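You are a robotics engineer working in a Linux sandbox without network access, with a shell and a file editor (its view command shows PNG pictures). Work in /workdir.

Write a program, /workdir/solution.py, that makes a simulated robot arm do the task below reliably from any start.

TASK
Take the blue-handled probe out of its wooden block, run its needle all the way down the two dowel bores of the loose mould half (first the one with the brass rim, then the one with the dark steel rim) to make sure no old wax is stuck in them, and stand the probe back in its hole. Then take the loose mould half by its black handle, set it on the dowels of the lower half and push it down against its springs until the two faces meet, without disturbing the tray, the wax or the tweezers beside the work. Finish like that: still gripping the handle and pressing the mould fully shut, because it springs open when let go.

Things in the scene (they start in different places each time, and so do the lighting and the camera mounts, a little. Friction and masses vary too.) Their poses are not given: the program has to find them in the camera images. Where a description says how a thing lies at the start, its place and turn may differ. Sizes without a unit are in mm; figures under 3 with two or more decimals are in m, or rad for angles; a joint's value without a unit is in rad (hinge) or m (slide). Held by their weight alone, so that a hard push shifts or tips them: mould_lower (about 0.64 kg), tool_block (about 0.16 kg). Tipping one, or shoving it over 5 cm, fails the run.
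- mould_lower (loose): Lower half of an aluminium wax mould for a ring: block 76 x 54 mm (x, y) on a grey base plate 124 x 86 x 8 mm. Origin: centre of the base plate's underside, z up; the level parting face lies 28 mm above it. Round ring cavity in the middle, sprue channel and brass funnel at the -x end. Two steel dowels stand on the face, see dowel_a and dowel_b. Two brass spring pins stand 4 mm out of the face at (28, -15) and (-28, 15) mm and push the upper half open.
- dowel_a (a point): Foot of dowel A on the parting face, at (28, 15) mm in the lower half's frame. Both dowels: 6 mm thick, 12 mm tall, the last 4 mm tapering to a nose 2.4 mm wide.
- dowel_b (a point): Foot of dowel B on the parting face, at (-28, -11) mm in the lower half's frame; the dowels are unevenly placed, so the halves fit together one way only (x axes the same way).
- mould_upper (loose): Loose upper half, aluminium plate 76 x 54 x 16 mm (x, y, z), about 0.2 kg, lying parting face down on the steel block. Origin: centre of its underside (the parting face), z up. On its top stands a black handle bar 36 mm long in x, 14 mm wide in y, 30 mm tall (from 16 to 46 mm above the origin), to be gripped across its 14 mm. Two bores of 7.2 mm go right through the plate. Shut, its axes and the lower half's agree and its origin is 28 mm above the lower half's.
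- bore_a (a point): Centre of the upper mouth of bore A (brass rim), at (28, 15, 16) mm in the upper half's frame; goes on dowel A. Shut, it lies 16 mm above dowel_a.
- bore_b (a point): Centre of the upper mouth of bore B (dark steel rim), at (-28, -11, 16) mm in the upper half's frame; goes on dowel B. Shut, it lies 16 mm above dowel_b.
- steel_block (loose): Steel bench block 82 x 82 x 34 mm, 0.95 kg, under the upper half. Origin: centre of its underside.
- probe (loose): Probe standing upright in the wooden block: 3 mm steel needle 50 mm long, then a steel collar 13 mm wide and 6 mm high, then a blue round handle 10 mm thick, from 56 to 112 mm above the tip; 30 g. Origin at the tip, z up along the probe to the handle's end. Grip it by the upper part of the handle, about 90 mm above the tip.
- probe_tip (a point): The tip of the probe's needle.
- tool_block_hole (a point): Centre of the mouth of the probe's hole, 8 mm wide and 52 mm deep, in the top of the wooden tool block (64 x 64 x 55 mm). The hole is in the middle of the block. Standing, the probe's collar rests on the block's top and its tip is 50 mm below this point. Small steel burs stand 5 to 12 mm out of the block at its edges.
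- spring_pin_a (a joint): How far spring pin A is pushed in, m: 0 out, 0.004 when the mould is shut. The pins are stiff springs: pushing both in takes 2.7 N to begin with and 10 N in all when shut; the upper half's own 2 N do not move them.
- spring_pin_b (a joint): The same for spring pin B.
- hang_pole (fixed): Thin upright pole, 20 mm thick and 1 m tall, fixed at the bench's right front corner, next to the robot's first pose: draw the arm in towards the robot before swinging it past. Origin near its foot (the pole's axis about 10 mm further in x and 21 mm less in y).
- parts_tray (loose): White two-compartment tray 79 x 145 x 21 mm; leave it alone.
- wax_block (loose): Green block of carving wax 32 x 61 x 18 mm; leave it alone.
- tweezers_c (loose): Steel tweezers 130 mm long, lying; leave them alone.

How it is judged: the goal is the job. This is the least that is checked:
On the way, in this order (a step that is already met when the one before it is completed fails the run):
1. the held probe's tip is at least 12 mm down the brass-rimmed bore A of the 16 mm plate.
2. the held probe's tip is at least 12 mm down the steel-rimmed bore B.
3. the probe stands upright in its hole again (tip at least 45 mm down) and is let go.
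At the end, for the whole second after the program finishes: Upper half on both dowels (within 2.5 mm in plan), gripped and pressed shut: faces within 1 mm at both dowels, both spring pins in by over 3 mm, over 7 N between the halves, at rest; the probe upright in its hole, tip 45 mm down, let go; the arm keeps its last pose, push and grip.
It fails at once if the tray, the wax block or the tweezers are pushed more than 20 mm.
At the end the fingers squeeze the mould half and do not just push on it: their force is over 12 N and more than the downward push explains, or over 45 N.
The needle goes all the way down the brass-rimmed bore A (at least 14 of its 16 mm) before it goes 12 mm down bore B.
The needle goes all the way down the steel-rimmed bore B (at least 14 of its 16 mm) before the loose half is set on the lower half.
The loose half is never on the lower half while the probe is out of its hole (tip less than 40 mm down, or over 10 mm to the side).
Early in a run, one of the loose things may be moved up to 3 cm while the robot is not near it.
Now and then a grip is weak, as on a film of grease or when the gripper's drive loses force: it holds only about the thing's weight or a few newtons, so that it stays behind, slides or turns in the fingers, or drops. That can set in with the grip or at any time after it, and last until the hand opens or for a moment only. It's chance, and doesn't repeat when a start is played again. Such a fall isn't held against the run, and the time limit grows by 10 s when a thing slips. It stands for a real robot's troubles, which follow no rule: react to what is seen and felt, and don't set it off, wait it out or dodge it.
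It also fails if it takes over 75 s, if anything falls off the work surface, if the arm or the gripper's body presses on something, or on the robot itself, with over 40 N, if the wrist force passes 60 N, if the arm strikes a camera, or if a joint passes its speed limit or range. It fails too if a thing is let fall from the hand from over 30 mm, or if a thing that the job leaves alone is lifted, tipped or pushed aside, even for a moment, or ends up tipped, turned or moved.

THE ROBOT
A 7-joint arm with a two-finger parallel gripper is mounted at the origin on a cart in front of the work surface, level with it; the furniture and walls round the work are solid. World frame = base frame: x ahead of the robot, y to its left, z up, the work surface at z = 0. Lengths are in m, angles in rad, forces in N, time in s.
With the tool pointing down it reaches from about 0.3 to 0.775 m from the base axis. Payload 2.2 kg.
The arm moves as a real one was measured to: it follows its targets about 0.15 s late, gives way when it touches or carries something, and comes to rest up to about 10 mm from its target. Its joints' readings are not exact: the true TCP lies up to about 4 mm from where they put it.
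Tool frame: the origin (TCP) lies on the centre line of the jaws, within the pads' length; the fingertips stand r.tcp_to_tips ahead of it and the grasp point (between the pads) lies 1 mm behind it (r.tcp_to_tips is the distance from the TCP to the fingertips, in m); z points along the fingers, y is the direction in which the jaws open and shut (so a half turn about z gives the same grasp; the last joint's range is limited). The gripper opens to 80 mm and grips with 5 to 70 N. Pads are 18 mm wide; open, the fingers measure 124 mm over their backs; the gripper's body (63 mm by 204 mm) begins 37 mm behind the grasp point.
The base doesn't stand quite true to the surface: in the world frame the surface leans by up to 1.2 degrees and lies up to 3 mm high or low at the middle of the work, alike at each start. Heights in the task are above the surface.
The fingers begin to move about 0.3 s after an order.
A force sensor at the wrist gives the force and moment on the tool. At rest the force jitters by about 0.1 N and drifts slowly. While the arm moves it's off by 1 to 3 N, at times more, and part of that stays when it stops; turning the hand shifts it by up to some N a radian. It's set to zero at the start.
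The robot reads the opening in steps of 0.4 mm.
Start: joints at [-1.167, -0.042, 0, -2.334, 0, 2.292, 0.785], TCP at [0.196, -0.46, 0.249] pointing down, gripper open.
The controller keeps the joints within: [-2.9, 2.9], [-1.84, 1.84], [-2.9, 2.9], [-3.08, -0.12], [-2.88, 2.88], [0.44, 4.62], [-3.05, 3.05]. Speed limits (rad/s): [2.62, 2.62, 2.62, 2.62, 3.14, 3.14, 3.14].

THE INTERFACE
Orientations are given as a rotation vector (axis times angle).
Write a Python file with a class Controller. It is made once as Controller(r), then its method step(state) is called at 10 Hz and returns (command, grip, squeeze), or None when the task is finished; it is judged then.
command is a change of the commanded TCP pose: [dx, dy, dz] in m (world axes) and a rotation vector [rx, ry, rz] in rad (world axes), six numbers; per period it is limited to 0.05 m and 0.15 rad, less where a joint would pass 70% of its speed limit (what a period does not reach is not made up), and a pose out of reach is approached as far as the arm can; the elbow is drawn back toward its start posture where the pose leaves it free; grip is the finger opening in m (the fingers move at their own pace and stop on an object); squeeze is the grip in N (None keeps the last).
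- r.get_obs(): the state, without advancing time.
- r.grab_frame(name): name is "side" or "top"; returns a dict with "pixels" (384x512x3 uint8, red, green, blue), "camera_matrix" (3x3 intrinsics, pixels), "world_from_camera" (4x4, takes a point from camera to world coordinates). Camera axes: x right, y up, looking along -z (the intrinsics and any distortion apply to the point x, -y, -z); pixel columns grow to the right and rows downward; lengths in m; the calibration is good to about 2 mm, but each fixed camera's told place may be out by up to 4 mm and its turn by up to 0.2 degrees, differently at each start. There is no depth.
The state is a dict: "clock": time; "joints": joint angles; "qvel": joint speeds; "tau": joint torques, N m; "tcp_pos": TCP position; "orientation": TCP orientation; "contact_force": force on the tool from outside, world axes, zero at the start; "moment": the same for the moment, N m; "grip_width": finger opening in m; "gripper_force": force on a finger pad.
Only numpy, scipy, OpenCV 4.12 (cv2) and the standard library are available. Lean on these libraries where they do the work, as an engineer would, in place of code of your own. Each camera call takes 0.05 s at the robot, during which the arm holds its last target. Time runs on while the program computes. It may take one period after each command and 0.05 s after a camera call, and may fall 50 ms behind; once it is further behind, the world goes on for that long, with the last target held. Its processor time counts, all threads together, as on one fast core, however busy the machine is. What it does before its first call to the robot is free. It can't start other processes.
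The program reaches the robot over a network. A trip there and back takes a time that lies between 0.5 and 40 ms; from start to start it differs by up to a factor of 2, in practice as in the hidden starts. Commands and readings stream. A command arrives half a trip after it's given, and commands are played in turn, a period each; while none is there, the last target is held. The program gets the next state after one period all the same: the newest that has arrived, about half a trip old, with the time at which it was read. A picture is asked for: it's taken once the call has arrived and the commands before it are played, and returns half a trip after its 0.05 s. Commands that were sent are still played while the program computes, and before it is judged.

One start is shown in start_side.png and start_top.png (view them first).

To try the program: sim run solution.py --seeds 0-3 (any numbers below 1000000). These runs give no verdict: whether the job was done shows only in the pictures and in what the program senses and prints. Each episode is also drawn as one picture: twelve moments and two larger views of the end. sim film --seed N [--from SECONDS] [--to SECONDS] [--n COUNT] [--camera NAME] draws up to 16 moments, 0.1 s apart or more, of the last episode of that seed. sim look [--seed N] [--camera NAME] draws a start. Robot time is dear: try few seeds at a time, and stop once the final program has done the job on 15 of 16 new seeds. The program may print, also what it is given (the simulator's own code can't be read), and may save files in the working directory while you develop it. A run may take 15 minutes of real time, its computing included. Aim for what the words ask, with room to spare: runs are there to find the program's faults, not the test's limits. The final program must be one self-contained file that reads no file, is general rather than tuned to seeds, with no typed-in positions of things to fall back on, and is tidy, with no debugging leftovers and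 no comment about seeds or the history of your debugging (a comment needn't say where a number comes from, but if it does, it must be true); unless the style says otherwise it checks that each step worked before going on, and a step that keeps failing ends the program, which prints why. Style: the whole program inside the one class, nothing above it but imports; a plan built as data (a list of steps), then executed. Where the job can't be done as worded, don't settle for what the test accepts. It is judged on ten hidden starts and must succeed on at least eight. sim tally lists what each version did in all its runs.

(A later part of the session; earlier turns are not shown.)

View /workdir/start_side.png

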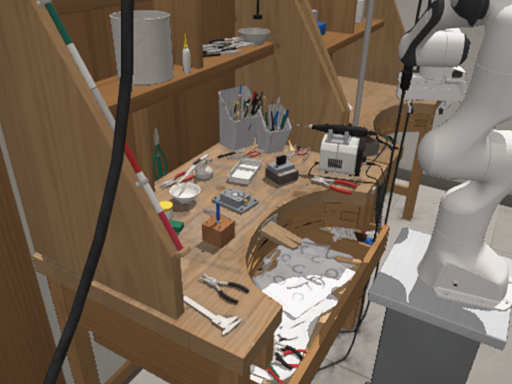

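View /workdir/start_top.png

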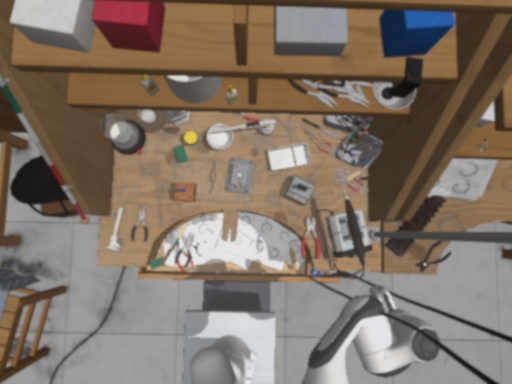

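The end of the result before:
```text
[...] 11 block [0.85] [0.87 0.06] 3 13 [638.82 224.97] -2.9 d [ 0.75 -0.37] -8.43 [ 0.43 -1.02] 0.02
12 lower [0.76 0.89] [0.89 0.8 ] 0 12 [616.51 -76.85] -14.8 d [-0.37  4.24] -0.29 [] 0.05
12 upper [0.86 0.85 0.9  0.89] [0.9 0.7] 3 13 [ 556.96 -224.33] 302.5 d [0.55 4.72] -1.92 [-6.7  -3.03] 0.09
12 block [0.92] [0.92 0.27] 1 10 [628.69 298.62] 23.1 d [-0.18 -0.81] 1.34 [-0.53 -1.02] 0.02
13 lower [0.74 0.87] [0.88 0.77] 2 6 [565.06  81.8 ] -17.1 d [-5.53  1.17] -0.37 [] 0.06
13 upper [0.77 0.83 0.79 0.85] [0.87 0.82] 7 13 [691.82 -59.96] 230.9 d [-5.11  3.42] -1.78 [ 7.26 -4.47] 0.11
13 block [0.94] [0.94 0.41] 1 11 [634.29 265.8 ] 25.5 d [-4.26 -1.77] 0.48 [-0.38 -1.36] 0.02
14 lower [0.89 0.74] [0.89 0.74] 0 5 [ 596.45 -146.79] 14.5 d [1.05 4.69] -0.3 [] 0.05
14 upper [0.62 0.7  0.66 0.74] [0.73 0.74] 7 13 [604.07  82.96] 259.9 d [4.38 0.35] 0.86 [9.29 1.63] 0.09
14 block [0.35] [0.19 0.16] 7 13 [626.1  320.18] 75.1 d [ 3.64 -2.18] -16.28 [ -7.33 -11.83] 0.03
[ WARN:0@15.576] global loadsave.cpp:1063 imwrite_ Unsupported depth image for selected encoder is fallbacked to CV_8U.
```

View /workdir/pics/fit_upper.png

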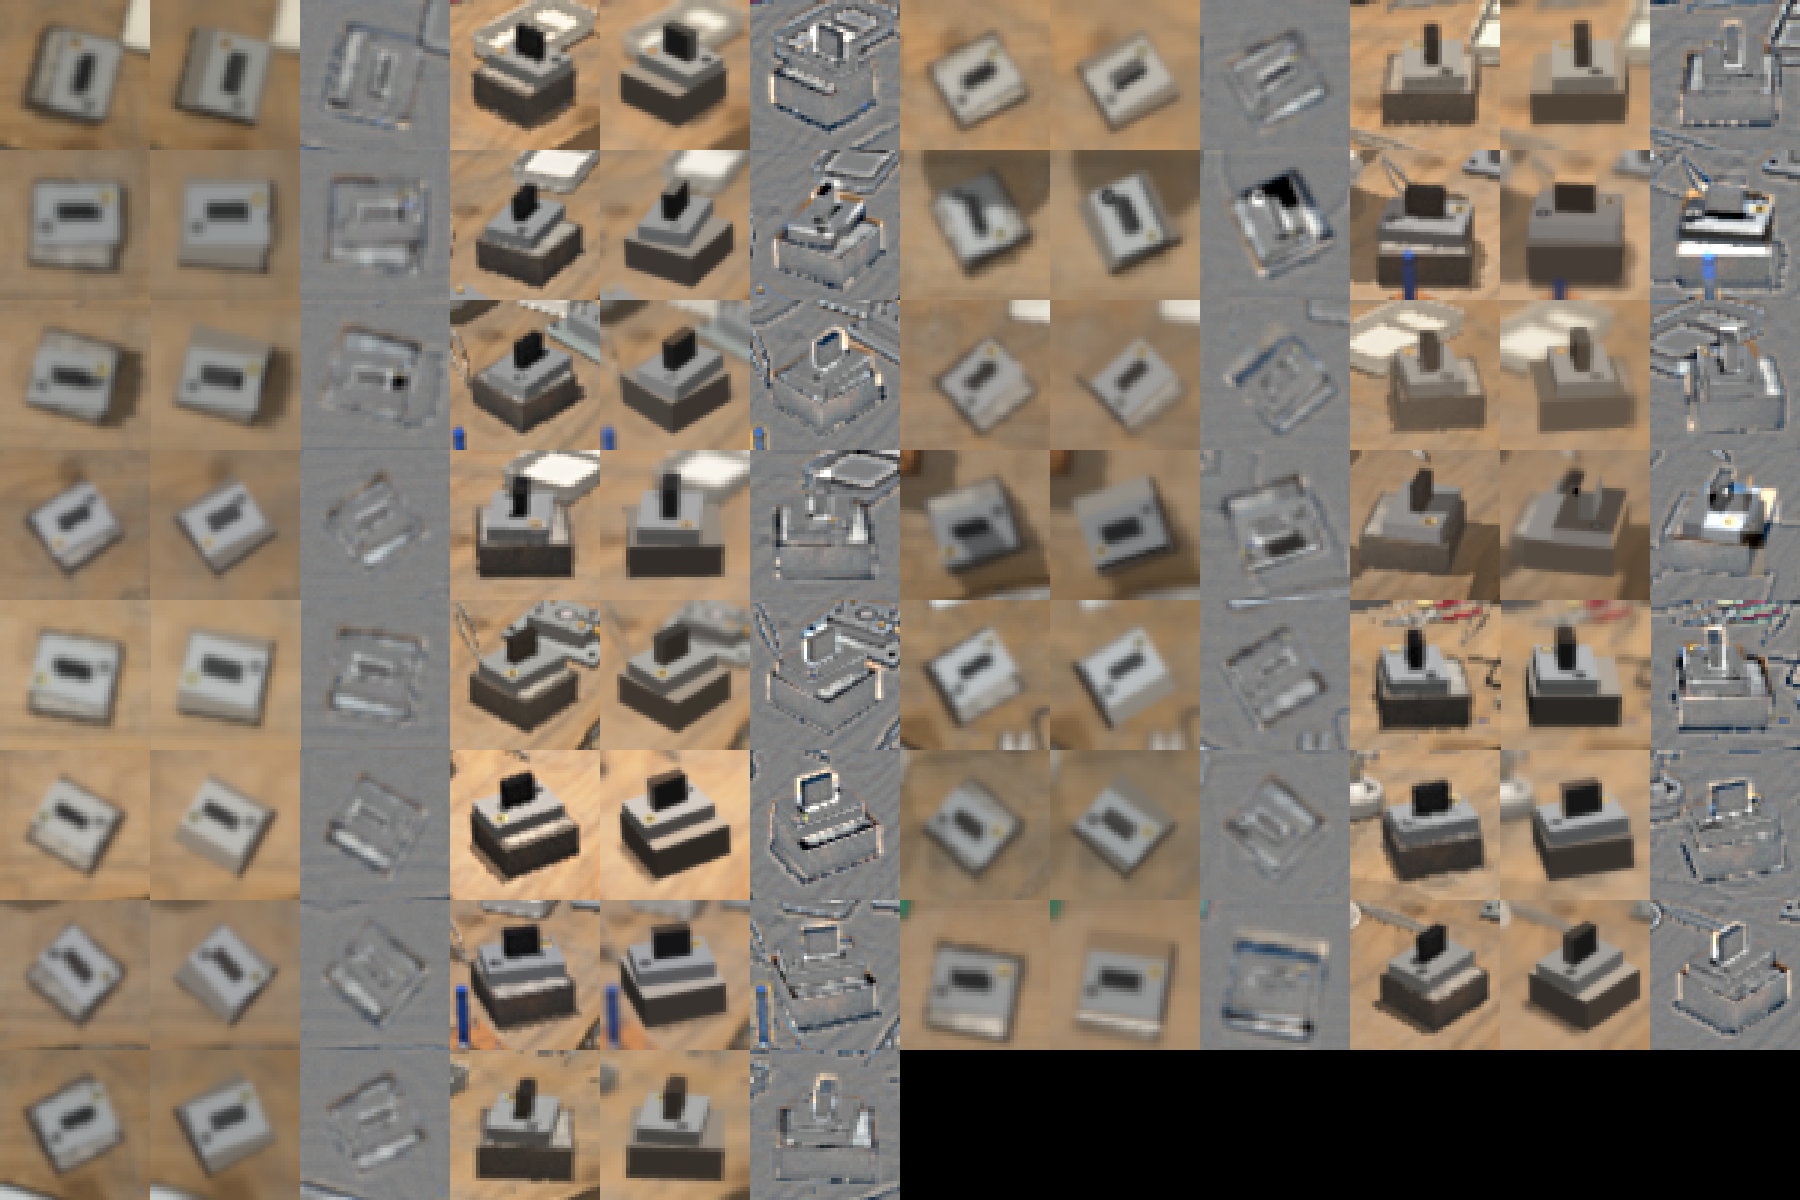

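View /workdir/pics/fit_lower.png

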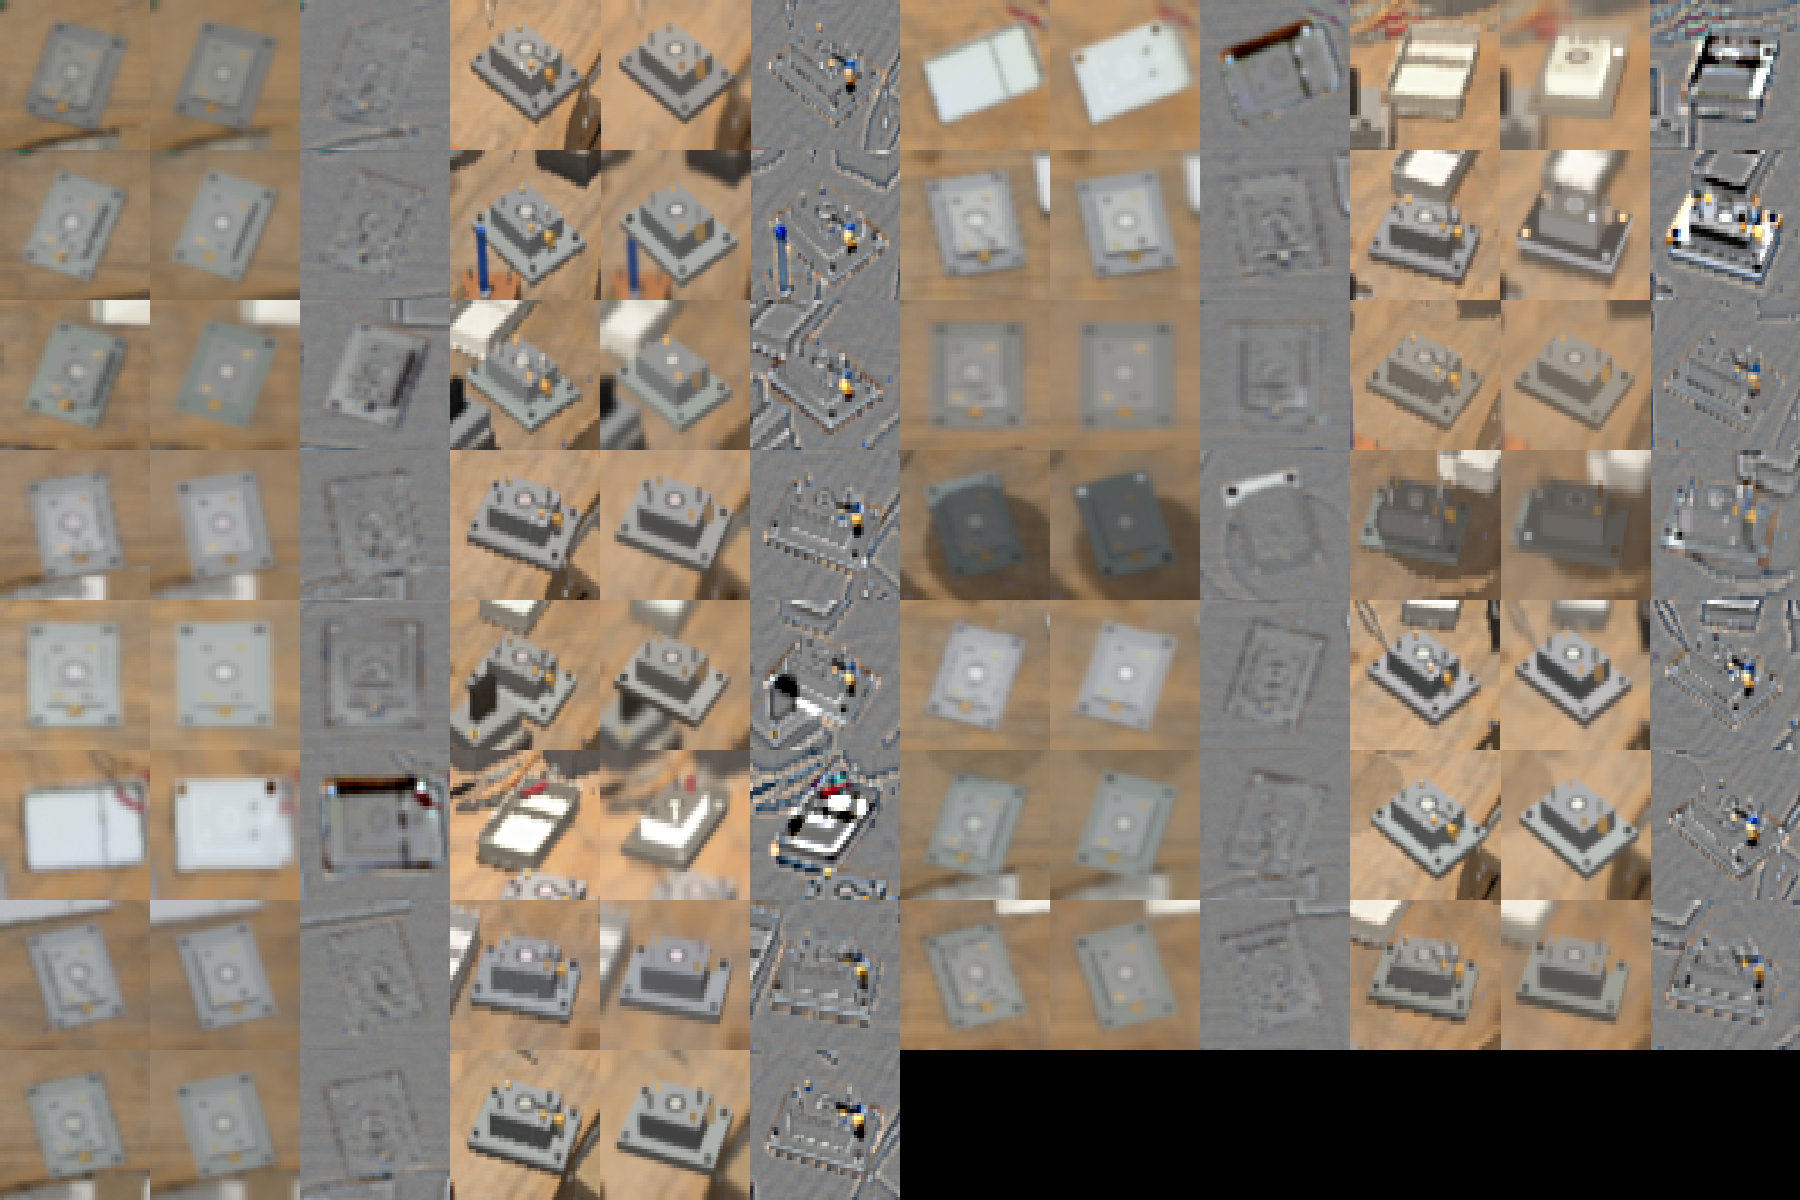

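```bash
cd /workdir; cat > dev/t3.py <<'E'
from vis import *
import pickle
v=V();R=pickle.load(open('data/R.pkl','rb'))
def rect(k,kind,cam,z):
    f=pickle.load(open(f'data/g{k}.pkl','rb'))[cam][0];p=R[k,kind][cam=='side']
    u,w=np.meshgrid(np.arange(-75,75,.5)/1e3,-np.arange(-75,75,.5)/1e3)
    T=v.pose(p[0],p[1],z,p[2]);P=np.dstack([u,w,u*0])@T[:3,:3].T+T[:3,3]
    return cv2.remap(f['pixels'],v.project(f,P).astype(np.float32),None,cv2.INTER_CUBIC)
def ov(a,lx,ly):
    a=np.ascontiguousarray(a.astype(np.uint8));cv2.rectangle(a,(150-lx,150-ly),(150+lx,150+ly),(255,0,0),1);return a
t=[ov(rect(k,'upper','top',.05),76,54) for k in range(15)]
g=[0,1,3,4,6,7,10,12,13,14]
t+=[ov(np.mean([rect(k,'lower',c,z) for k in g],0),*l) for c in('top','side') for z,l in((.028,(76,54)),(.008,(124,86)))]
t+=[ov(np.mean([rect(k,'block','top',.055) for k in(3,6,7,10,12,13)],0),64,64)]
cv2.imwrite('pics/rect.png',np.vstack([np.hstack(t[i:i+5]) for i in range(0,20,5)])[...,::-1])
E
python3 dev/t3.py
```

View /workdir/pics/rect.png

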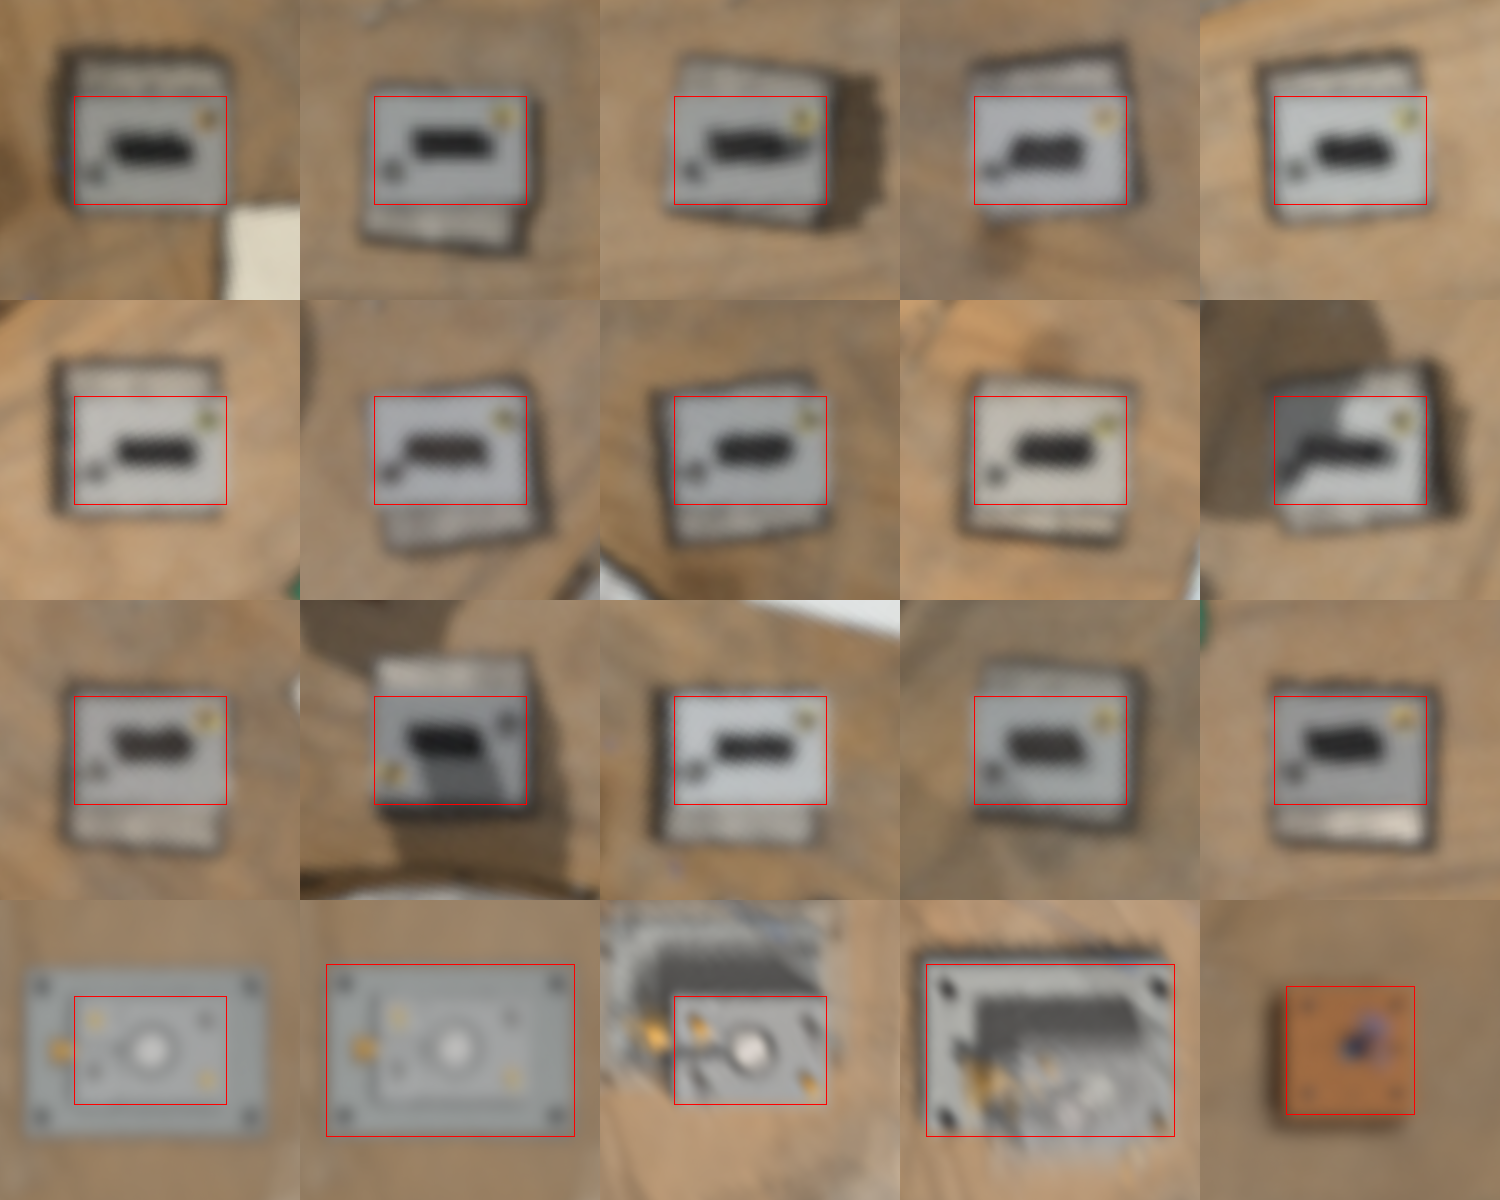

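```bash
cd /workdir; cat > dev/vis2.py <<'E'
import cv2, numpy as np
from vis import V as V0
class V(V0):
    BLUR={'top':.9,'side':.55};SUB=5;GAM=1.;SHR=.0;LAM=1.;ROB=.06;HP=2.;HPK=.8;CH=2;RIM=11;CW=1.
    def __init__(s):
        def box(lx,ly,z0,z1,side,top,bevel=0):
            ring=np.array([[1,1],[-1,1],[-1,-1],[1,-1]])
            lo,hi=(np.c_[ring*[lx/2-b,ly/2-b],[z]*4]/1e3 for z,b in((z0,0),(z1,bevel)))
            return [(np.array([lo[i],lo[(i+1)%4],hi[(i+1)%4],hi[i]]),side) for i in range(4)]+([(hi,top)] if top else [])
        def rod(x,y,d,col,*zs):
            a=np.arange(12)*np.pi/6
            return [(np.vstack([np.c_[x+.51*d*np.cos(a),y+.51*d*np.sin(a),[z]*12] for z in zs])/1e3,col)]
        alu,shade,dark,brass,black=(160,160,160),(100,100,100),(65,65,65),(200,150,70),(35,33,32)
        b,r=box,rod
        m=dict(
          lower=b(124,86,0,8,(90,90,90),(148,150,150))+sum((r(x,y,8,dark,8,11) for x in(-53,53) for y in(-33,33)),[])+b(76,54,8,28,shade,alu)
               +[(np.array([[-38,-2,28],[-10,-2,28],[-10,2,28],[-38,2,28]])/1e3,shade)]+r(0,0,24,shade,28)+r(0,0,17,(200,198,195),28)
               +r(28,15,5.5,shade,28,38)+r(-28,-11,5.5,shade,28,38)+r(28,-15,6,brass,28,32)+r(-28,15,6,brass,28,32)+r(-44,0,7,dark,8,22)+r(-44,0,11,brass,23,31),
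          steel=b(82,82,0,34-s.CH,(65,58,54),None)+b(82,82,34-s.CH,34,(85,78,72),(165,155,145),s.CH),
          upper=b(76,54,0,16,shade,alu)+r(28,15,s.RIM,brass,16)+r(28,15,7.2,shade,16)+r(-28,-11,s.RIM,(90,90,90),16)+r(-28,-11,7.2,shade,16)+b(36,14,16,46,black,black),
          block=b(64,64,0,55,(105,62,38),(180,110,65)),
          probe=r(0,0,3,(130,130,130),0,50)+r(0,0,13,(140,140,145),50,56)+r(0,0,10,(25,55,130),56,112),
          head=r(0,0,13,(140,140,145),50,56)+r(0,0,10,(25,55,130),56,112)+r(0,0,10,(50,100,220),112))
        s.models={k:[a for a,c in v] for k,v in m.items()};s.cols={k:np.float32([c for a,c in v]) for k,v in m.items()}
    def paint(s,f,parts,roi):
        x0,y0,w,h=roi;S=s.SUB
        lab=np.zeros((h*S,w*S),np.uint8);k=0
        for name,T in parts:
            faces=s.models[name]
            uv=s.project(f,np.vstack(faces)@T[:3,:3].T+T[:3,3])
            uv=((uv-[x0,y0]+s.C)*S-.5);i=0
            for face in faces:
                q=uv[i:i+len(face)];i+=len(face);k+=1
                q=np.rint(q*16).astype(np.int32)
                if len(q)>4:q=cv2.convexHull(q)
                elif cv2.contourArea(q,True)>=0:continue
                cv2.fillConvexPoly(lab,q,k,cv2.LINE_8,4)
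        return lab,k+1
    def fit(s,f,cam,place,p,steps,iters=8,dbg=None):
        p=np.array(p,float);S=s.SUB
        uv=np.vstack([s.project(f,np.vstack(s.models[n])@T[:3,:3].T+T[:3,3]) for n,T in place(p)])
        x0,y0=np.maximum(uv.min(0).astype(int)-6,0);x1,y1=np.minimum(uv.max(0).astype(int)+8,(512,384))
        roi=x0,y0,w,h=x0,y0,x1-x0,y1-y0
        img=(f['pixels'][y0:y1,x0:x1].astype(np.float32)/160)**s.GAM
        nom=(np.vstack([s.cols[n] for n,T in place(p)])/160)**s.GAM
        blur=lambda a,sg=s.BLUR[cam]:cv2.GaussianBlur(a,(0,0),sg)
        cell=(np.arange(h*S)[:,None]//S*w+np.arange(w*S)//S)
        mix=np.array([[.33,.33,.33],[s.CW,0,-s.CW],[-.7*s.CW,1.4*s.CW,-.7*s.CW]],np.float32).T
        def feat(a):
            a=np.log(np.maximum(a,1e-4)**(1/s.GAM)+s.OFF)@mix*(1+s.OFF);return a-s.HPK*blur(a,s.HP)
        wt=np.ones((h,w),np.float32);seen=feat(img)
        for it in range(iters):
            lab,n=s.paint(f,place(p),roi)
            cover=blur((np.bincount((cell*n+lab).ravel(),minlength=h*w*n)/S**2).reshape(h,w,n).astype(np.float32))
            out=(cover[...,0]>.96).astype(np.float32)
            back=(blur(img*out[...,None],1.)+1e-3*blur(img*out[...,None],4))/(blur(out,1.)+1e-3*blur(out,4)+1e-12)[...,None]
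            A=cover[...,1:].reshape(-1,n-1);B=(img-cover[...,:1]*back).reshape(-1,3)
            Aw=A*wt.reshape(-1,1);gain=(Aw.T@B).sum(0)/(Aw.T@A@nom).sum(0)
            col=np.linalg.solve(Aw.T@A+s.LAM*np.eye(n-1),Aw.T@B+s.LAM*nom*gain)
            lut=np.vstack([[0,0,0,1],np.c_[col,np.zeros(n-1)]]).astype(np.float32)
            def draw(p):
                a=blur(cv2.resize(lut.take(s.paint(f,place(p),roi)[0],0),(w,h),interpolation=cv2.INTER_AREA))
                return a[...,:3]+a[...,3:]*back
            syn=draw(p);res=seen-feat(syn)
            wt=1/(1+(res**2).sum(2)/s.ROB**2)*(1-out)
            J=np.stack([(feat(draw(p+d))-feat(draw(p-d)))/2 for d in np.diag(steps)],-1)
            Jw=(J*wt[...,None,None]).reshape(-1,len(p));H=Jw.T@J.reshape(-1,len(p))
            d=np.linalg.solve(H+1e-3*np.eye(len(p)),Jw.T@res.ravel())
            p+=np.clip(1.5*d,-3,3)*steps
            if abs(d).max()<.04:break
        m=out==0;rho=lambda a:np.log1p((a**2).sum(1)/s.ROB**2).sum()
        score=1-rho(res[m])/rho(seen[m]-seen[m].mean(0))
        if dbg is not None:dbg.append(np.hstack([160*img**(1/s.GAM),160*syn.clip(0)**(1/s.GAM),res@np.linalg.inv(mix)*400+128]))
        return p,score,col/gain,it
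    OFF=.5
    def shift(s,f,cam,parts,reach):
        uv=np.vstack([s.project(f,np.vstack(s.models[n])@T[:3,:3].T+T[:3,3]) for n,T in parts])
        x0,y0=uv.min(0).astype(int)-3;x1,y1=uv.max(0).astype(int)+5
        lab,n=s.paint(f,parts,(x0,y0,x1-x0,y1-y0))
        lut=np.vstack([np.float32([165,128,92])]+[s.cols[n] for n,T in parts])
        def feat(a):
            a=np.log(a.astype(np.float32)+30);return a-.9*cv2.GaussianBlur(a,(0,0),2.5)
        t=cv2.GaussianBlur(cv2.resize(lut.take(lab,0),(x1-x0,y1-y0),interpolation=cv2.INTER_AREA),(0,0),s.BLUR[cam])
        mask=cv2.dilate(cv2.resize((lab>0).astype(np.uint8),(x1-x0,y1-y0)),np.ones((3,3),np.uint8))
        c=cv2.matchTemplate(feat(f['pixels'][y0-reach:y1+reach,x0-reach:x1+reach]),feat(t),cv2.TM_CCOEFF_NORMED,mask=mask)
        _,v,_,ij=cv2.minMaxLoc(c);return np.array(ij)-reach,v
    def ground(s,f,uv,z):
        T=f['world_from_camera'];d=T[:3,:3]@(np.linalg.solve(f['camera_matrix'],[*uv,1])*[1,-1,-1])
        return T[:3,3]+d*(z-T[2,3])/d[2]
E
cat > dev/t4.py <<'E'
from vis2 import *
import pickle,time,sys
np.set_printoptions(precision=2,suppress=True,linewidth=200)
v=V();P=v.pose
place=dict(lower=lambda p:[('lower',P(p[0],p[1],0,p[2]))],
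 upper=lambda p:[('steel',P(p[3],p[4],0,p[5])),('upper',P(p[0],p[1],.034,p[2]))],
 block=lambda p:[('block',P(p[0],p[1],0,p[2])),('head',P(p[3],p[4],.005,0))])
st=dict(lower=[.001,.001,.02],upper=[.001,.001,.03]*2,block=[.001,.001,.03,.001,.001])
def snap(f,cam,kind,p,reach):
    p=np.array(p,float);d,val=v.shift(f,cam,place[kind](p),reach);c=np.array([p[0],p[1],.03]);e=v.ground(f,v.project(f,c)+d,.03)-c
    p[:2]+=e[:2];p[3:5]+=e[:len(p[3:5])];return p,val
D=[pickle.load(open(f'data/g{k}.pkl','rb')) for k in range(15)]
if __name__=='__main__':
  R={};ims={k:[] for k in st}
  for k,d in enumerate(D):
    f=d['top'][0]
    for kind in st:
        c=[]
        for x,y,a,_ in v.search(f,kind)[:2]:
            if kind=='upper':c+=[[x,y,b,x+o*np.sin(a),y-o*np.cos(a),a] for b in(a,a+np.pi) for o in(-.009,.009)]
            elif kind=='lower':c+=[[x,y,b,] for b in(a,a-np.pi)]
            else:c+=[[x,y,a,x,y]]
        t=time.process_time()
        c=[snap(f,'top',kind,p,5) for p in c]
        r=[v.fit(f,'top',place[kind],p,np.array(st[kind]),4) for p,_ in c]
        b=max(r,key=lambda a:a[1]);dbg=[]
        p,sc,col,it=v.fit(f,'top',place[kind],b[0],np.array(st[kind]),12,dbg);t=time.process_time()-t
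        q,vv=snap(d['side'][0],'side',kind,p,6)
        q,sq,_,it2=v.fit(d['side'][0],'side',place[kind],q,np.array(st[kind]),14,dbg)
        print(k,kind,np.array([a[1] for a in c]),np.array([a[1] for a in r]),np.array([sc,vv,sq]),p[:2]*1e3,round(np.degrees(p[2]),1),'d',(q-p)[:2]*1e3,round(np.degrees((q-p)[2]),2),(p[3:5]-p[:len(p[3:5])])*1e3,round(t,2))
        R[k,kind]=p,q,sc,sq
        ims[kind].append(np.hstack([cv2.resize(a,(450,150),interpolation=cv2.INTER_NEAREST) for a in dbg]))
  pickle.dump(R,open('data/R.pkl','wb'))
  for k,a in ims.items():
    a=a+[a[0]*0];cv2.imwrite(f'pics/fit_{k}.png',np.hstack([np.vstack(a[:8]),np.vstack(a[8:])]).clip(0,255).astype(np.uint8)[...,::-1])
E
python3 dev/t4.py | sort -s -k2,2
cat > dev/t5.py <<'E'
import t4
from t4 import *
R=pickle.load(open('data/R.pkl','rb'))
def ev(**kw):
    old={k:getattr(V,k) for k in kw}
    for k,x in kw.items():setattr(V,k,x)
    v=V();o={}
    for kind in('lower','upper'):
        o[kind]=[[v.fit(D[k][c][0],c,place[kind],R[k,kind][i],np.array(st[kind]),10) for i,c in enumerate(('top','side'))] for k in range(15)]
    sc=[np.median([a[i][1] for a in o[kind]]) for kind in o for i in(0,1)]
    dl,du=(np.array([(a[1][0]-a[0][0])[:3] for a in o[kind]]) for kind in o)
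    A=np.array([[1,*(R[k,'upper'][0]-R[k,'lower'][0])[:2]] for k in range(15)])
    e=(du-dl)[:,:2]@np.array([[.88,.47],[-.47,.88]]).T*1e3;co=np.linalg.lstsq(A,e,rcond=None)[0]
    print(kw,np.array(sc)*100,'yaw',np.degrees([dl[:,2].std(),du[:,2].std(),du[:,2].mean()]),'pos',(e-A@co).std(0),co[0])
    for k,x in old.items():setattr(V,k,x)
if __name__=='__main__':
  ev()
  for kw in[dict(GAM=2.2),dict(GAM=1.5),dict(BLUR={'top':.75,'side':.45}),dict(BLUR={'top':1.05,'side':.7}),dict(SUB=8),dict(LAM=.2),dict(LAM=4),dict(ROB=.03),dict(ROB=.12),dict(HP=1.3),dict(HPK=1.),dict(CH=.5),dict(CH=3.5),dict(RIM=13),dict(CW=2),dict(OFF=2),dict(OFF=.15)]:ev(**kw)
E
python3 dev/t5.py
```

View /workdir/pics/fit_upper.png

```text
0 block [0.83 0.11] [ 0.77 -0.27] [0.76 0.65 0.45] [547.26 311.02] 1.0 d [ 4.63 -7.52] -0.52 [ 1.16 -0.  ] 0.04
1 block [0.75 0.14] [ 0.72 -0.21] [0.72 0.76 0.52] [545.44 292.  ] 20.7 d [-8.25  8.26] 1.28 [0.76 1.01] 0.04
2 block [0.74 0.06] [ 0.71 -0.09] [0.73 0.66 0.57] [552.02 253.91] 10.5 d [0.15 6.89] 1.49 [0.99 0.27] 0.05
3 block [0.85 0.06] [0.8  0.09] [0.8  0.69 0.44] [579.46 284.56] 13.5 d [ 3.12 -0.29] 1.19 [-0.29 -0.29] 0.04
4 block [0.63 0.06] [ 0.79 -0.23] [0.8  0.21 0.1 ] [573.91 360.41] 13.1 d [-2.99  8.01] 3.34 [ 0.32 -0.05] 0.05
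5 block [0.75 0.06] [ 0.75 -0.3 ] [0.76 0.22 0.04] [619.12 349.59] 89.4 d [-13.33   6.73] -4.6 [ 0.15 -0.98] 0.04
6 block [0.79 0.11] [ 0.71 -0.59] [0.69 0.81 0.61] [547.97 203.77] 61.6 d [1.52 1.64] -0.55 [0.46 0.11] 0.07
7 block [0.86 0.05] [0.79 0.12] [0.79 0.7  0.47] [595.47 251.05] 82.2 d [0.65 0.76] -0.22 [ 0.05 -0.34] 0.07
8 block [0.79 0.05] [ 0.74 -0.41] [0.74 0.81 0.67] [568.32 206.89] -3.5 d [ 2.56 -7.69] 0.33 [0.28 0.56] 0.04
9 block [0.75 0.09] [ 0.77 -0.39] [0.77 0.7  0.63] [544.51 233.95] 79.3 d [-7.73 10.06] -0.11 [ 0.64 -0.02] 0.05
10 block [0.89 0.16] [ 0.78 -0.51] [0.78 0.7  0.5 ] [566.66 285.51] 2.0 d [-2.05  3.96] -0.06 [-0.23 -1.44] 0.04
11 block [0.8  0.16] [ 0.74 -0.03] [0.75 0.42 0.32] [638.95 225.12] -2.9 d [15.26 -0.95] 0.7 [ 0.49 -1.07] 0.04
12 block [0.89 0.14] [ 0.74 -0.21] [0.74 0.22 0.2 ] [628.67 298.71] 23.3 d [ 0.11 -0.74] 1.03 [-0.36 -0.86] 0.05
13 block [0.88 0.08] [0.82 0.02] [0.83 0.58 0.24] [634.31 265.85] 25.6 d [-4.28 -1.69] 0.31 [-0.15 -1.18] 0.05
14 block [0.82 0.13] [0.72 0.02] [ 0.71  0.18 -0.18] [626.92 323.44] 74.1 d [-16.23  25.9 ] 2.85 [-0.74 -1.12] 0.05
0 lower [0.49 0.62 0.13 0.12] [0.68 0.78 0.16 0.12] [0.79 0.82 0.68] [574.5   89.16] -17.0 d [ 0.8  -4.93] -0.19 [] 0.17
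1 lower [0.61 0.69 0.09 0.27] [0.72 0.79 0.01 0.06] [0.79 0.78 0.59] [595.78 136.15] -19.4 d [-10.64  10.6 ] -0.29 [] 0.15
2 lower [0.47 0.56 0.09 0.12] [0.55 0.64 0.04 0.07] [0.64 0.67 0.52] [ 601.24 -118.71] -20.1 d [-3.94 15.57] -0.22 [] 0.25
3 lower [0.58 0.49 0.11 0.16] [0.7  0.61 0.01 0.09] [0.72 0.81 0.67] [560.85  63.56] 10.0 d [ 1.34 -0.41] -0.58 [] 0.12
4 lower [0.66 0.59 0.2  0.2 ] [0.72 0.63 0.28 0.27] [0.74 0.62 0.52] [615.57 -97.01] -1.1 d [0.23 9.29] -0.15 [] 0.11
5 lower [0.21 0.2  0.66 0.54] [0.33 0.32 0.73 0.64] [0.74 0.77 0.66] [ 622.31 -129.56] 6.9 d [-0.55  4.74] -0.38 [] 0.09
6 lower [0.71 0.62 0.17 0.18] [0.76 0.7  0.29 0.28] [0.78 0.81 0.62] [ 597.63 -205.43] 15.8 d [-3.72  7.1 ] -0.69 [] 0.13
7 lower [0.59 0.51 0.19 0.19] [0.73 0.64 0.29 0.28] [0.74 0.79 0.67] [573.28  56.3 ] 13.5 d [-1.58  2.82] -0.48 [] 0.13
8 lower [0.25 0.24 0.72 0.61] [0.39 0.38 0.8  0.7 ] [0.81 0.49 0.36] [598.15  91.12] 14.5 d [ 1.66 -7.78] -0.64 [] 0.16
9 lower [0.57 0.47 0.21 0.22] [0.71 0.61 0.25 0.26] [0.72 0.8  0.65] [ 637.37 -119.45] 10.8 d [-11.26  20.13] 0.3 [] 0.14
10 lower [0.67 0.52 0.18 0.14] [0.78 0.67 0.09 0.03] [0.78 0.79 0.65] [595.2   82.24] -0.7 d [-3.29  8.9 ] -0.71 [] 0.16
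11 lower [0.56 0.48 0.13 0.17] [0.59 0.51 0.1  0.06] [0.52 0.21 0.21] [ 598.73 -133.79] 15.9 d [ 9.23 11.48] -1.7 [] 0.15
12 lower [0.61 0.71 0.22 0.21] [0.64 0.74 0.38 0.37] [0.74 0.76 0.7 ] [616.53 -76.79] -14.9 d [-0.31  4.2 ] -0.03 [] 0.16
13 lower [0.56 0.68 0.08 0.09] [0.65 0.76 0.04 0.02] [0.77 0.79 0.7 ] [565.05  81.92] -17.0 d [-5.56  1.11] -0.31 [] 0.13
14 lower [0.75 0.63 0.05 0.21] [0.77 0.67 0.03 0.12] [0.78 0.77 0.64] [ 596.31 -146.98] 14.5 d [1.21 5.02] -0.23 [] 0.14
0 upper [0.8  0.85 0.81 0.86 0.17 0.17 0.17 0.17] [0.63 0.7  0.68 0.74 0.16 0.15 0.15 0.14] [0.76 0.75 0.61] [ 563.53 -163.37] 344.7 d [ 0.29 -3.71] -1.19 [3.95 5.24] 0.24
1 upper [0.76 0.71 0.77 0.72 0.25 0.23 0.26 0.25] [0.63 0.54 0.71 0.6  0.34 0.33 0.34 0.33] [0.73 0.86 0.66] [614.87 -12.41] 272.4 d [-10.94  14.86] 0.64 [-5.53  2.1 ] 0.32
2 upper [0.68 0.79 0.7  0.8  0.22 0.17 0.22 0.17] [0.54 0.72 0.59 0.75 0.3  0.16 0.3  0.17] [0.77 0.8  0.61] [612.07  35.18] 258.8 d [-1.44 11.17] 2.23 [8.34 1.75] 0.34
3 upper [0.71 0.75 0.69 0.73 0.19 0.18 0.19 0.19] [0.82 0.68 0.76 0.65 0.13 0.11 0.13 0.32] [0.83 0.86 0.69] [659.44 -75.7 ] 118.2 d [ 1.34 -0.77] 0.72 [-1.7  -1.08] 0.53
4 upper [0.76 0.8  0.74 0.79 0.17 0.32 0.18 0.32] [0.81 0.73 0.76 0.68 0.44 0.46 0.46 0.48] [0.82 0.82 0.67] [590.85  40.3 ] 73.5 d [1.24 5.69] 1.83 [-2.02  0.95] 0.22
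5 upper [0.88 0.85 0.87 0.84 0.16 0.32 0.16 0.32] [0.81 0.65 0.75 0.61 0.48 0.5  0.49 0.52] [0.81 0.81 0.66] [590.14 132.93] 58.9 d [1.68 0.15] 0.58 [-4.39  1.83] 0.51
6 upper [0.85 0.8  0.87 0.82 0.23 0.36 0.24 0.36] [0.78 0.69 0.83 0.74 0.45 0.48 0.47 0.5 ] [0.84 0.85 0.67] [593.08  36.64] 222.5 d [0.05 2.19] 0.51 [-3.94  6.34] 0.51
7 upper [0.82 0.78 0.84 0.79 0.17 0.18 0.17 0.17] [0.76 0.64 0.82 0.69 0.09 0.04 0.1  0.04] [0.81 0.89 0.72] [ 566.88 -159.62] 290.1 d [-2.18  5.44] -0.07 [-3.52  0.42] 0.46
8 upper [0.67 0.77 0.68 0.79 0.42 0.47 0.42 0.47] [0.74 0.71 0.66 0.77 0.67 0.66 0.67 0.67] [0.78 0.88 0.67] [673.15 -95.57] 300.9 d [ 0.82 -7.4 ] -0.32 [ 2.1  -0.41] 0.44
9 upper [0.73 0.7  0.75 0.72 0.28 0.23 0.29 0.23] [0.46 0.44 0.5  0.45 0.2  0.16 0.21 0.16] [0.58 0.82 0.57] [627.4   88.79] 201.6 d [-9.51 14.01] 1.17 [0.27 1.9 ] 0.5
10 upper [0.84 0.74 0.85 0.75 0.2  0.23 0.21 0.24] [0.76 0.66 0.82 0.73 0.27 0.15 0.26 0.15] [0.82 0.78 0.65] [609.35 -95.63] 311.8 d [-4.73 11.78] -1.51 [-5.85 -6.18] 0.51
11 upper [0.67 0.84 0.67 0.83 0.15 0.18 0.17 0.2 ] [0.61 0.65 0.58 0.62 0.14 0.15 0.2  0.18] [0.66 0.72 0.56] [544.49 130.68] 108.2 d [12.66  1.19] 0.16 [9.21 3.67] 0.4
12 upper [0.84 0.8  0.85 0.81 0.21 0.21 0.23 0.22] [0.78 0.72 0.82 0.77 0.3  0.29 0.3  0.28] [0.82 0.87 0.64] [ 557.69 -224.61] 303.0 d [0.15 6.86] -0.37 [-8.01 -2.78] 0.44
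13 upper [0.71 0.87 0.73 0.89 0.27 0.27 0.27 0.27] [0.64 0.74 0.69 0.8  0.44 0.37 0.38 0.36] [0.79 0.84 0.67] [692.31 -59.71] 230.7 d [-6.08  3.01] -1.48 [ 5.96 -4.34] 0.5
14 upper [0.8  0.68 0.82 0.69 0.19 0.2  0.2  0.2 ] [0.69 0.57 0.75 0.62 0.3  0.3  0.3  0.28] [0.74 0.78 0.66] [604.92  83.45] 261.2 d [ 3.72 -0.3 ] -0.25 [-4.91  2.89] 0.21
Traceback (most recent call last):
  File "/workdir/dev/t5.py", line 17, in <module>
    ev()
    ~~^^
  File "/workdir/dev/t5.py", line 12, in ev
    A=np.array([[1,*(R[k,'upper'][0]-R[k,'lower'][0])[:2]] for k in range(15)])
                     ~~~~~~~~~~~~~~~^~~~~~~~~~~~~~~~
ValueError: operands could not be broadcast together with shapes (6,) (3,)
```

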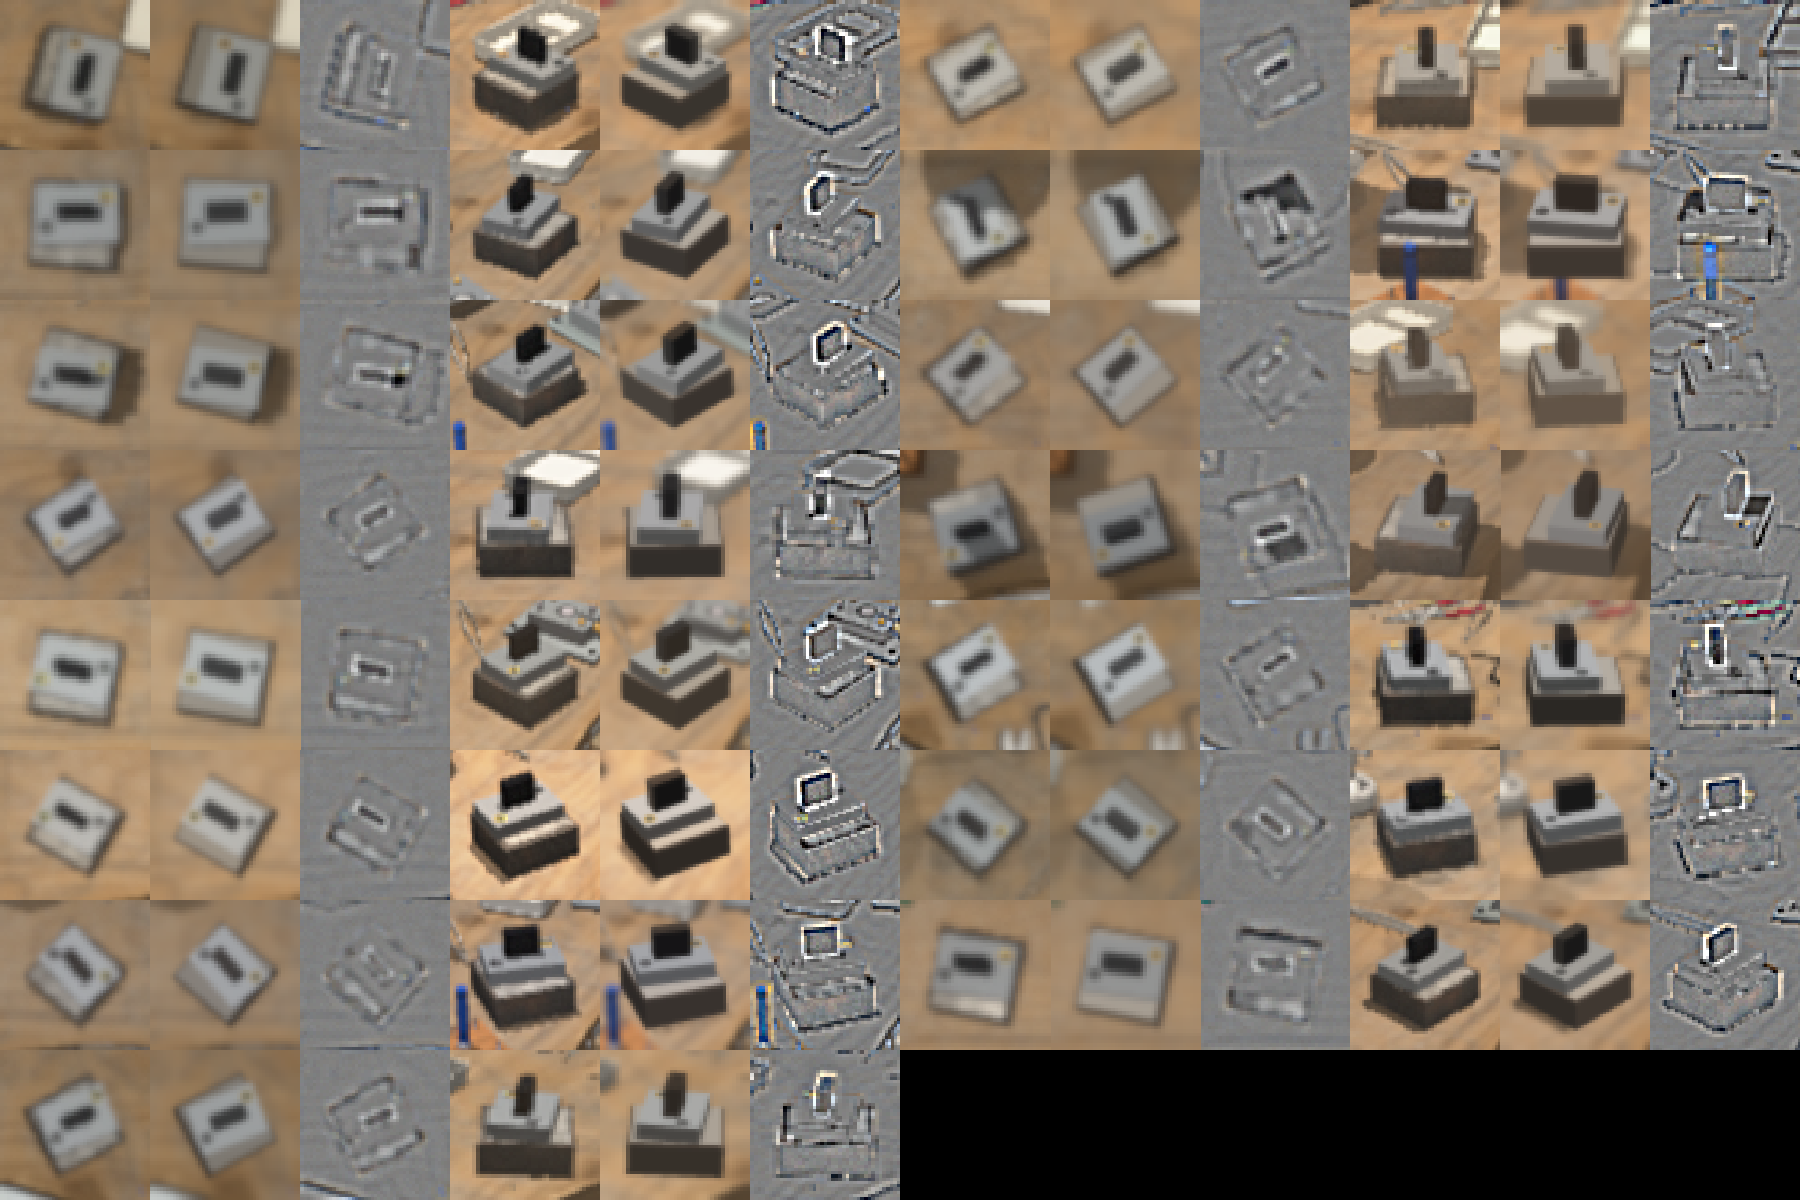

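```bash
cd /workdir; sed -i "s/\*(R\[k,'upper'\]\[0\]-R\[k,'lower'\]\[0\])\[:2\]/*(R[k,'upper'][0][:2]-R[k,'lower'][0][:2])/" dev/t5.py; python3 - <<'E'
import sys;sys.path.insert(0,'dev')
from t5 import *
R[11,'lower']=(R[11,'lower'][0],R[11,'lower'][0]+[.0125,.002,0],0,0)
pickle.dump(R,open('data/R.pkl','wb'))
ev();V.GAM=2.2;ev()
for kw in[dict(GAM=1.7),dict(BLUR={'top':.75,'side':.45}),dict(BLUR={'top':1.05,'side':.7}),dict(SUB=8),dict(LAM=.2),dict(LAM=4),dict(ROB=.03),dict(ROB=.12),dict(HP=1.3),dict(HPK=1.),dict(CH=.5),dict(CH=3.5),dict(RIM=13),dict(CW=2),dict(OFF=2),dict(OFF=.15)]:ev(**kw)
E
```

```text
{} [74.42 65.1  79.11 65.49] yaw [0.42 1.19 0.17] pos [0.77 1.41] [ 0.18 -1.09]
{} [71.93 66.18 79.45 65.44] yaw [ 0.42  0.92 -0.16] pos [0.69 1.48] [ 0.11 -1.  ]
{'GAM': 1.7} [73.5  66.07 81.39 67.22] yaw [ 0.44  0.95 -0.08] pos [0.75 1.44] [ 0.17 -1.1 ]
{'BLUR': {'top': 0.75, 'side': 0.45}} [68.14 62.83 75.92 64.37] yaw [ 0.35  1.02 -0.13] pos [0.72 1.49] [ 0.05 -0.98]
{'BLUR': {'top': 1.05, 'side': 0.7}} [72.6  63.78 80.99 60.9 ] yaw [ 0.38  1.06 -0.03] pos [0.67 1.52] [ 0.1 -1.1]
{'SUB': 8} [73.12 65.73 80.22 65.59] yaw [ 0.41  0.9  -0.17] pos [0.67 1.41] [ 0.04 -0.98]
{'LAM': 0.2} [76.14 66.35 80.51 63.49] yaw [ 0.49  1.06 -0.27] pos [0.72 1.48] [ 0.2  -1.02]
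{'LAM': 4} [68.18 64.82 78.8  65.36] yaw [ 0.47  0.71 -0.13] pos [0.67 1.44] [ 0.08 -1.  ]
{'ROB': 0.03} [62.26 56.26 71.61 55.87] yaw [ 0.42  0.78 -0.16] pos [0.66 1.36] [ 0.05 -1.07]
{'ROB': 0.12} [78.66 72.64 86.09 71.06] yaw [ 0.48  1.14 -0.05] pos [0.75 1.54] [ 0.15 -1.02]
{'HP': 1.3} [74.1  64.69 80.11 65.39] yaw [ 0.45  0.98 -0.18] pos [0.68 1.47] [ 0.05 -1.05]
{'HPK': 1.0} [68.38 63.82 76.32 58.92] yaw [ 0.46  0.92 -0.16] pos [0.75 1.46] [ 0.02 -1.06]
{'CH': 0.5} [71.93 66.18 74.06 61.67] yaw [ 0.42  1.01 -0.15] pos [0.73 1.45] [ 0.14 -0.96]
{'CH': 3.5} [71.93 66.18 82.83 67.86] yaw [ 0.42  0.65 -0.06] pos [0.71 1.49] [ 0.04 -1.11]
{'RIM': 13} [71.93 66.18 79.7  65.64] yaw [ 0.42  0.96 -0.09] pos [0.7 1.5] [ 0.07 -1.01]
{'CW': 2} [72.97 61.88 79.07 61.92] yaw [ 0.36  0.84 -0.08] pos [0.68 1.48] [ 0.14 -0.84]
{'OFF': 2} [73.01 66.79 80.95 67.4 ] yaw [ 0.44  0.85 -0.2 ] pos [0.66 1.5 ] [ 0.08 -1.02]
{'OFF': 0.15} [71.29 65.38 78.21 62.73] yaw [ 0.43  0.89 -0.17] pos [0.7  1.46] [ 0.12 -1.03]
```

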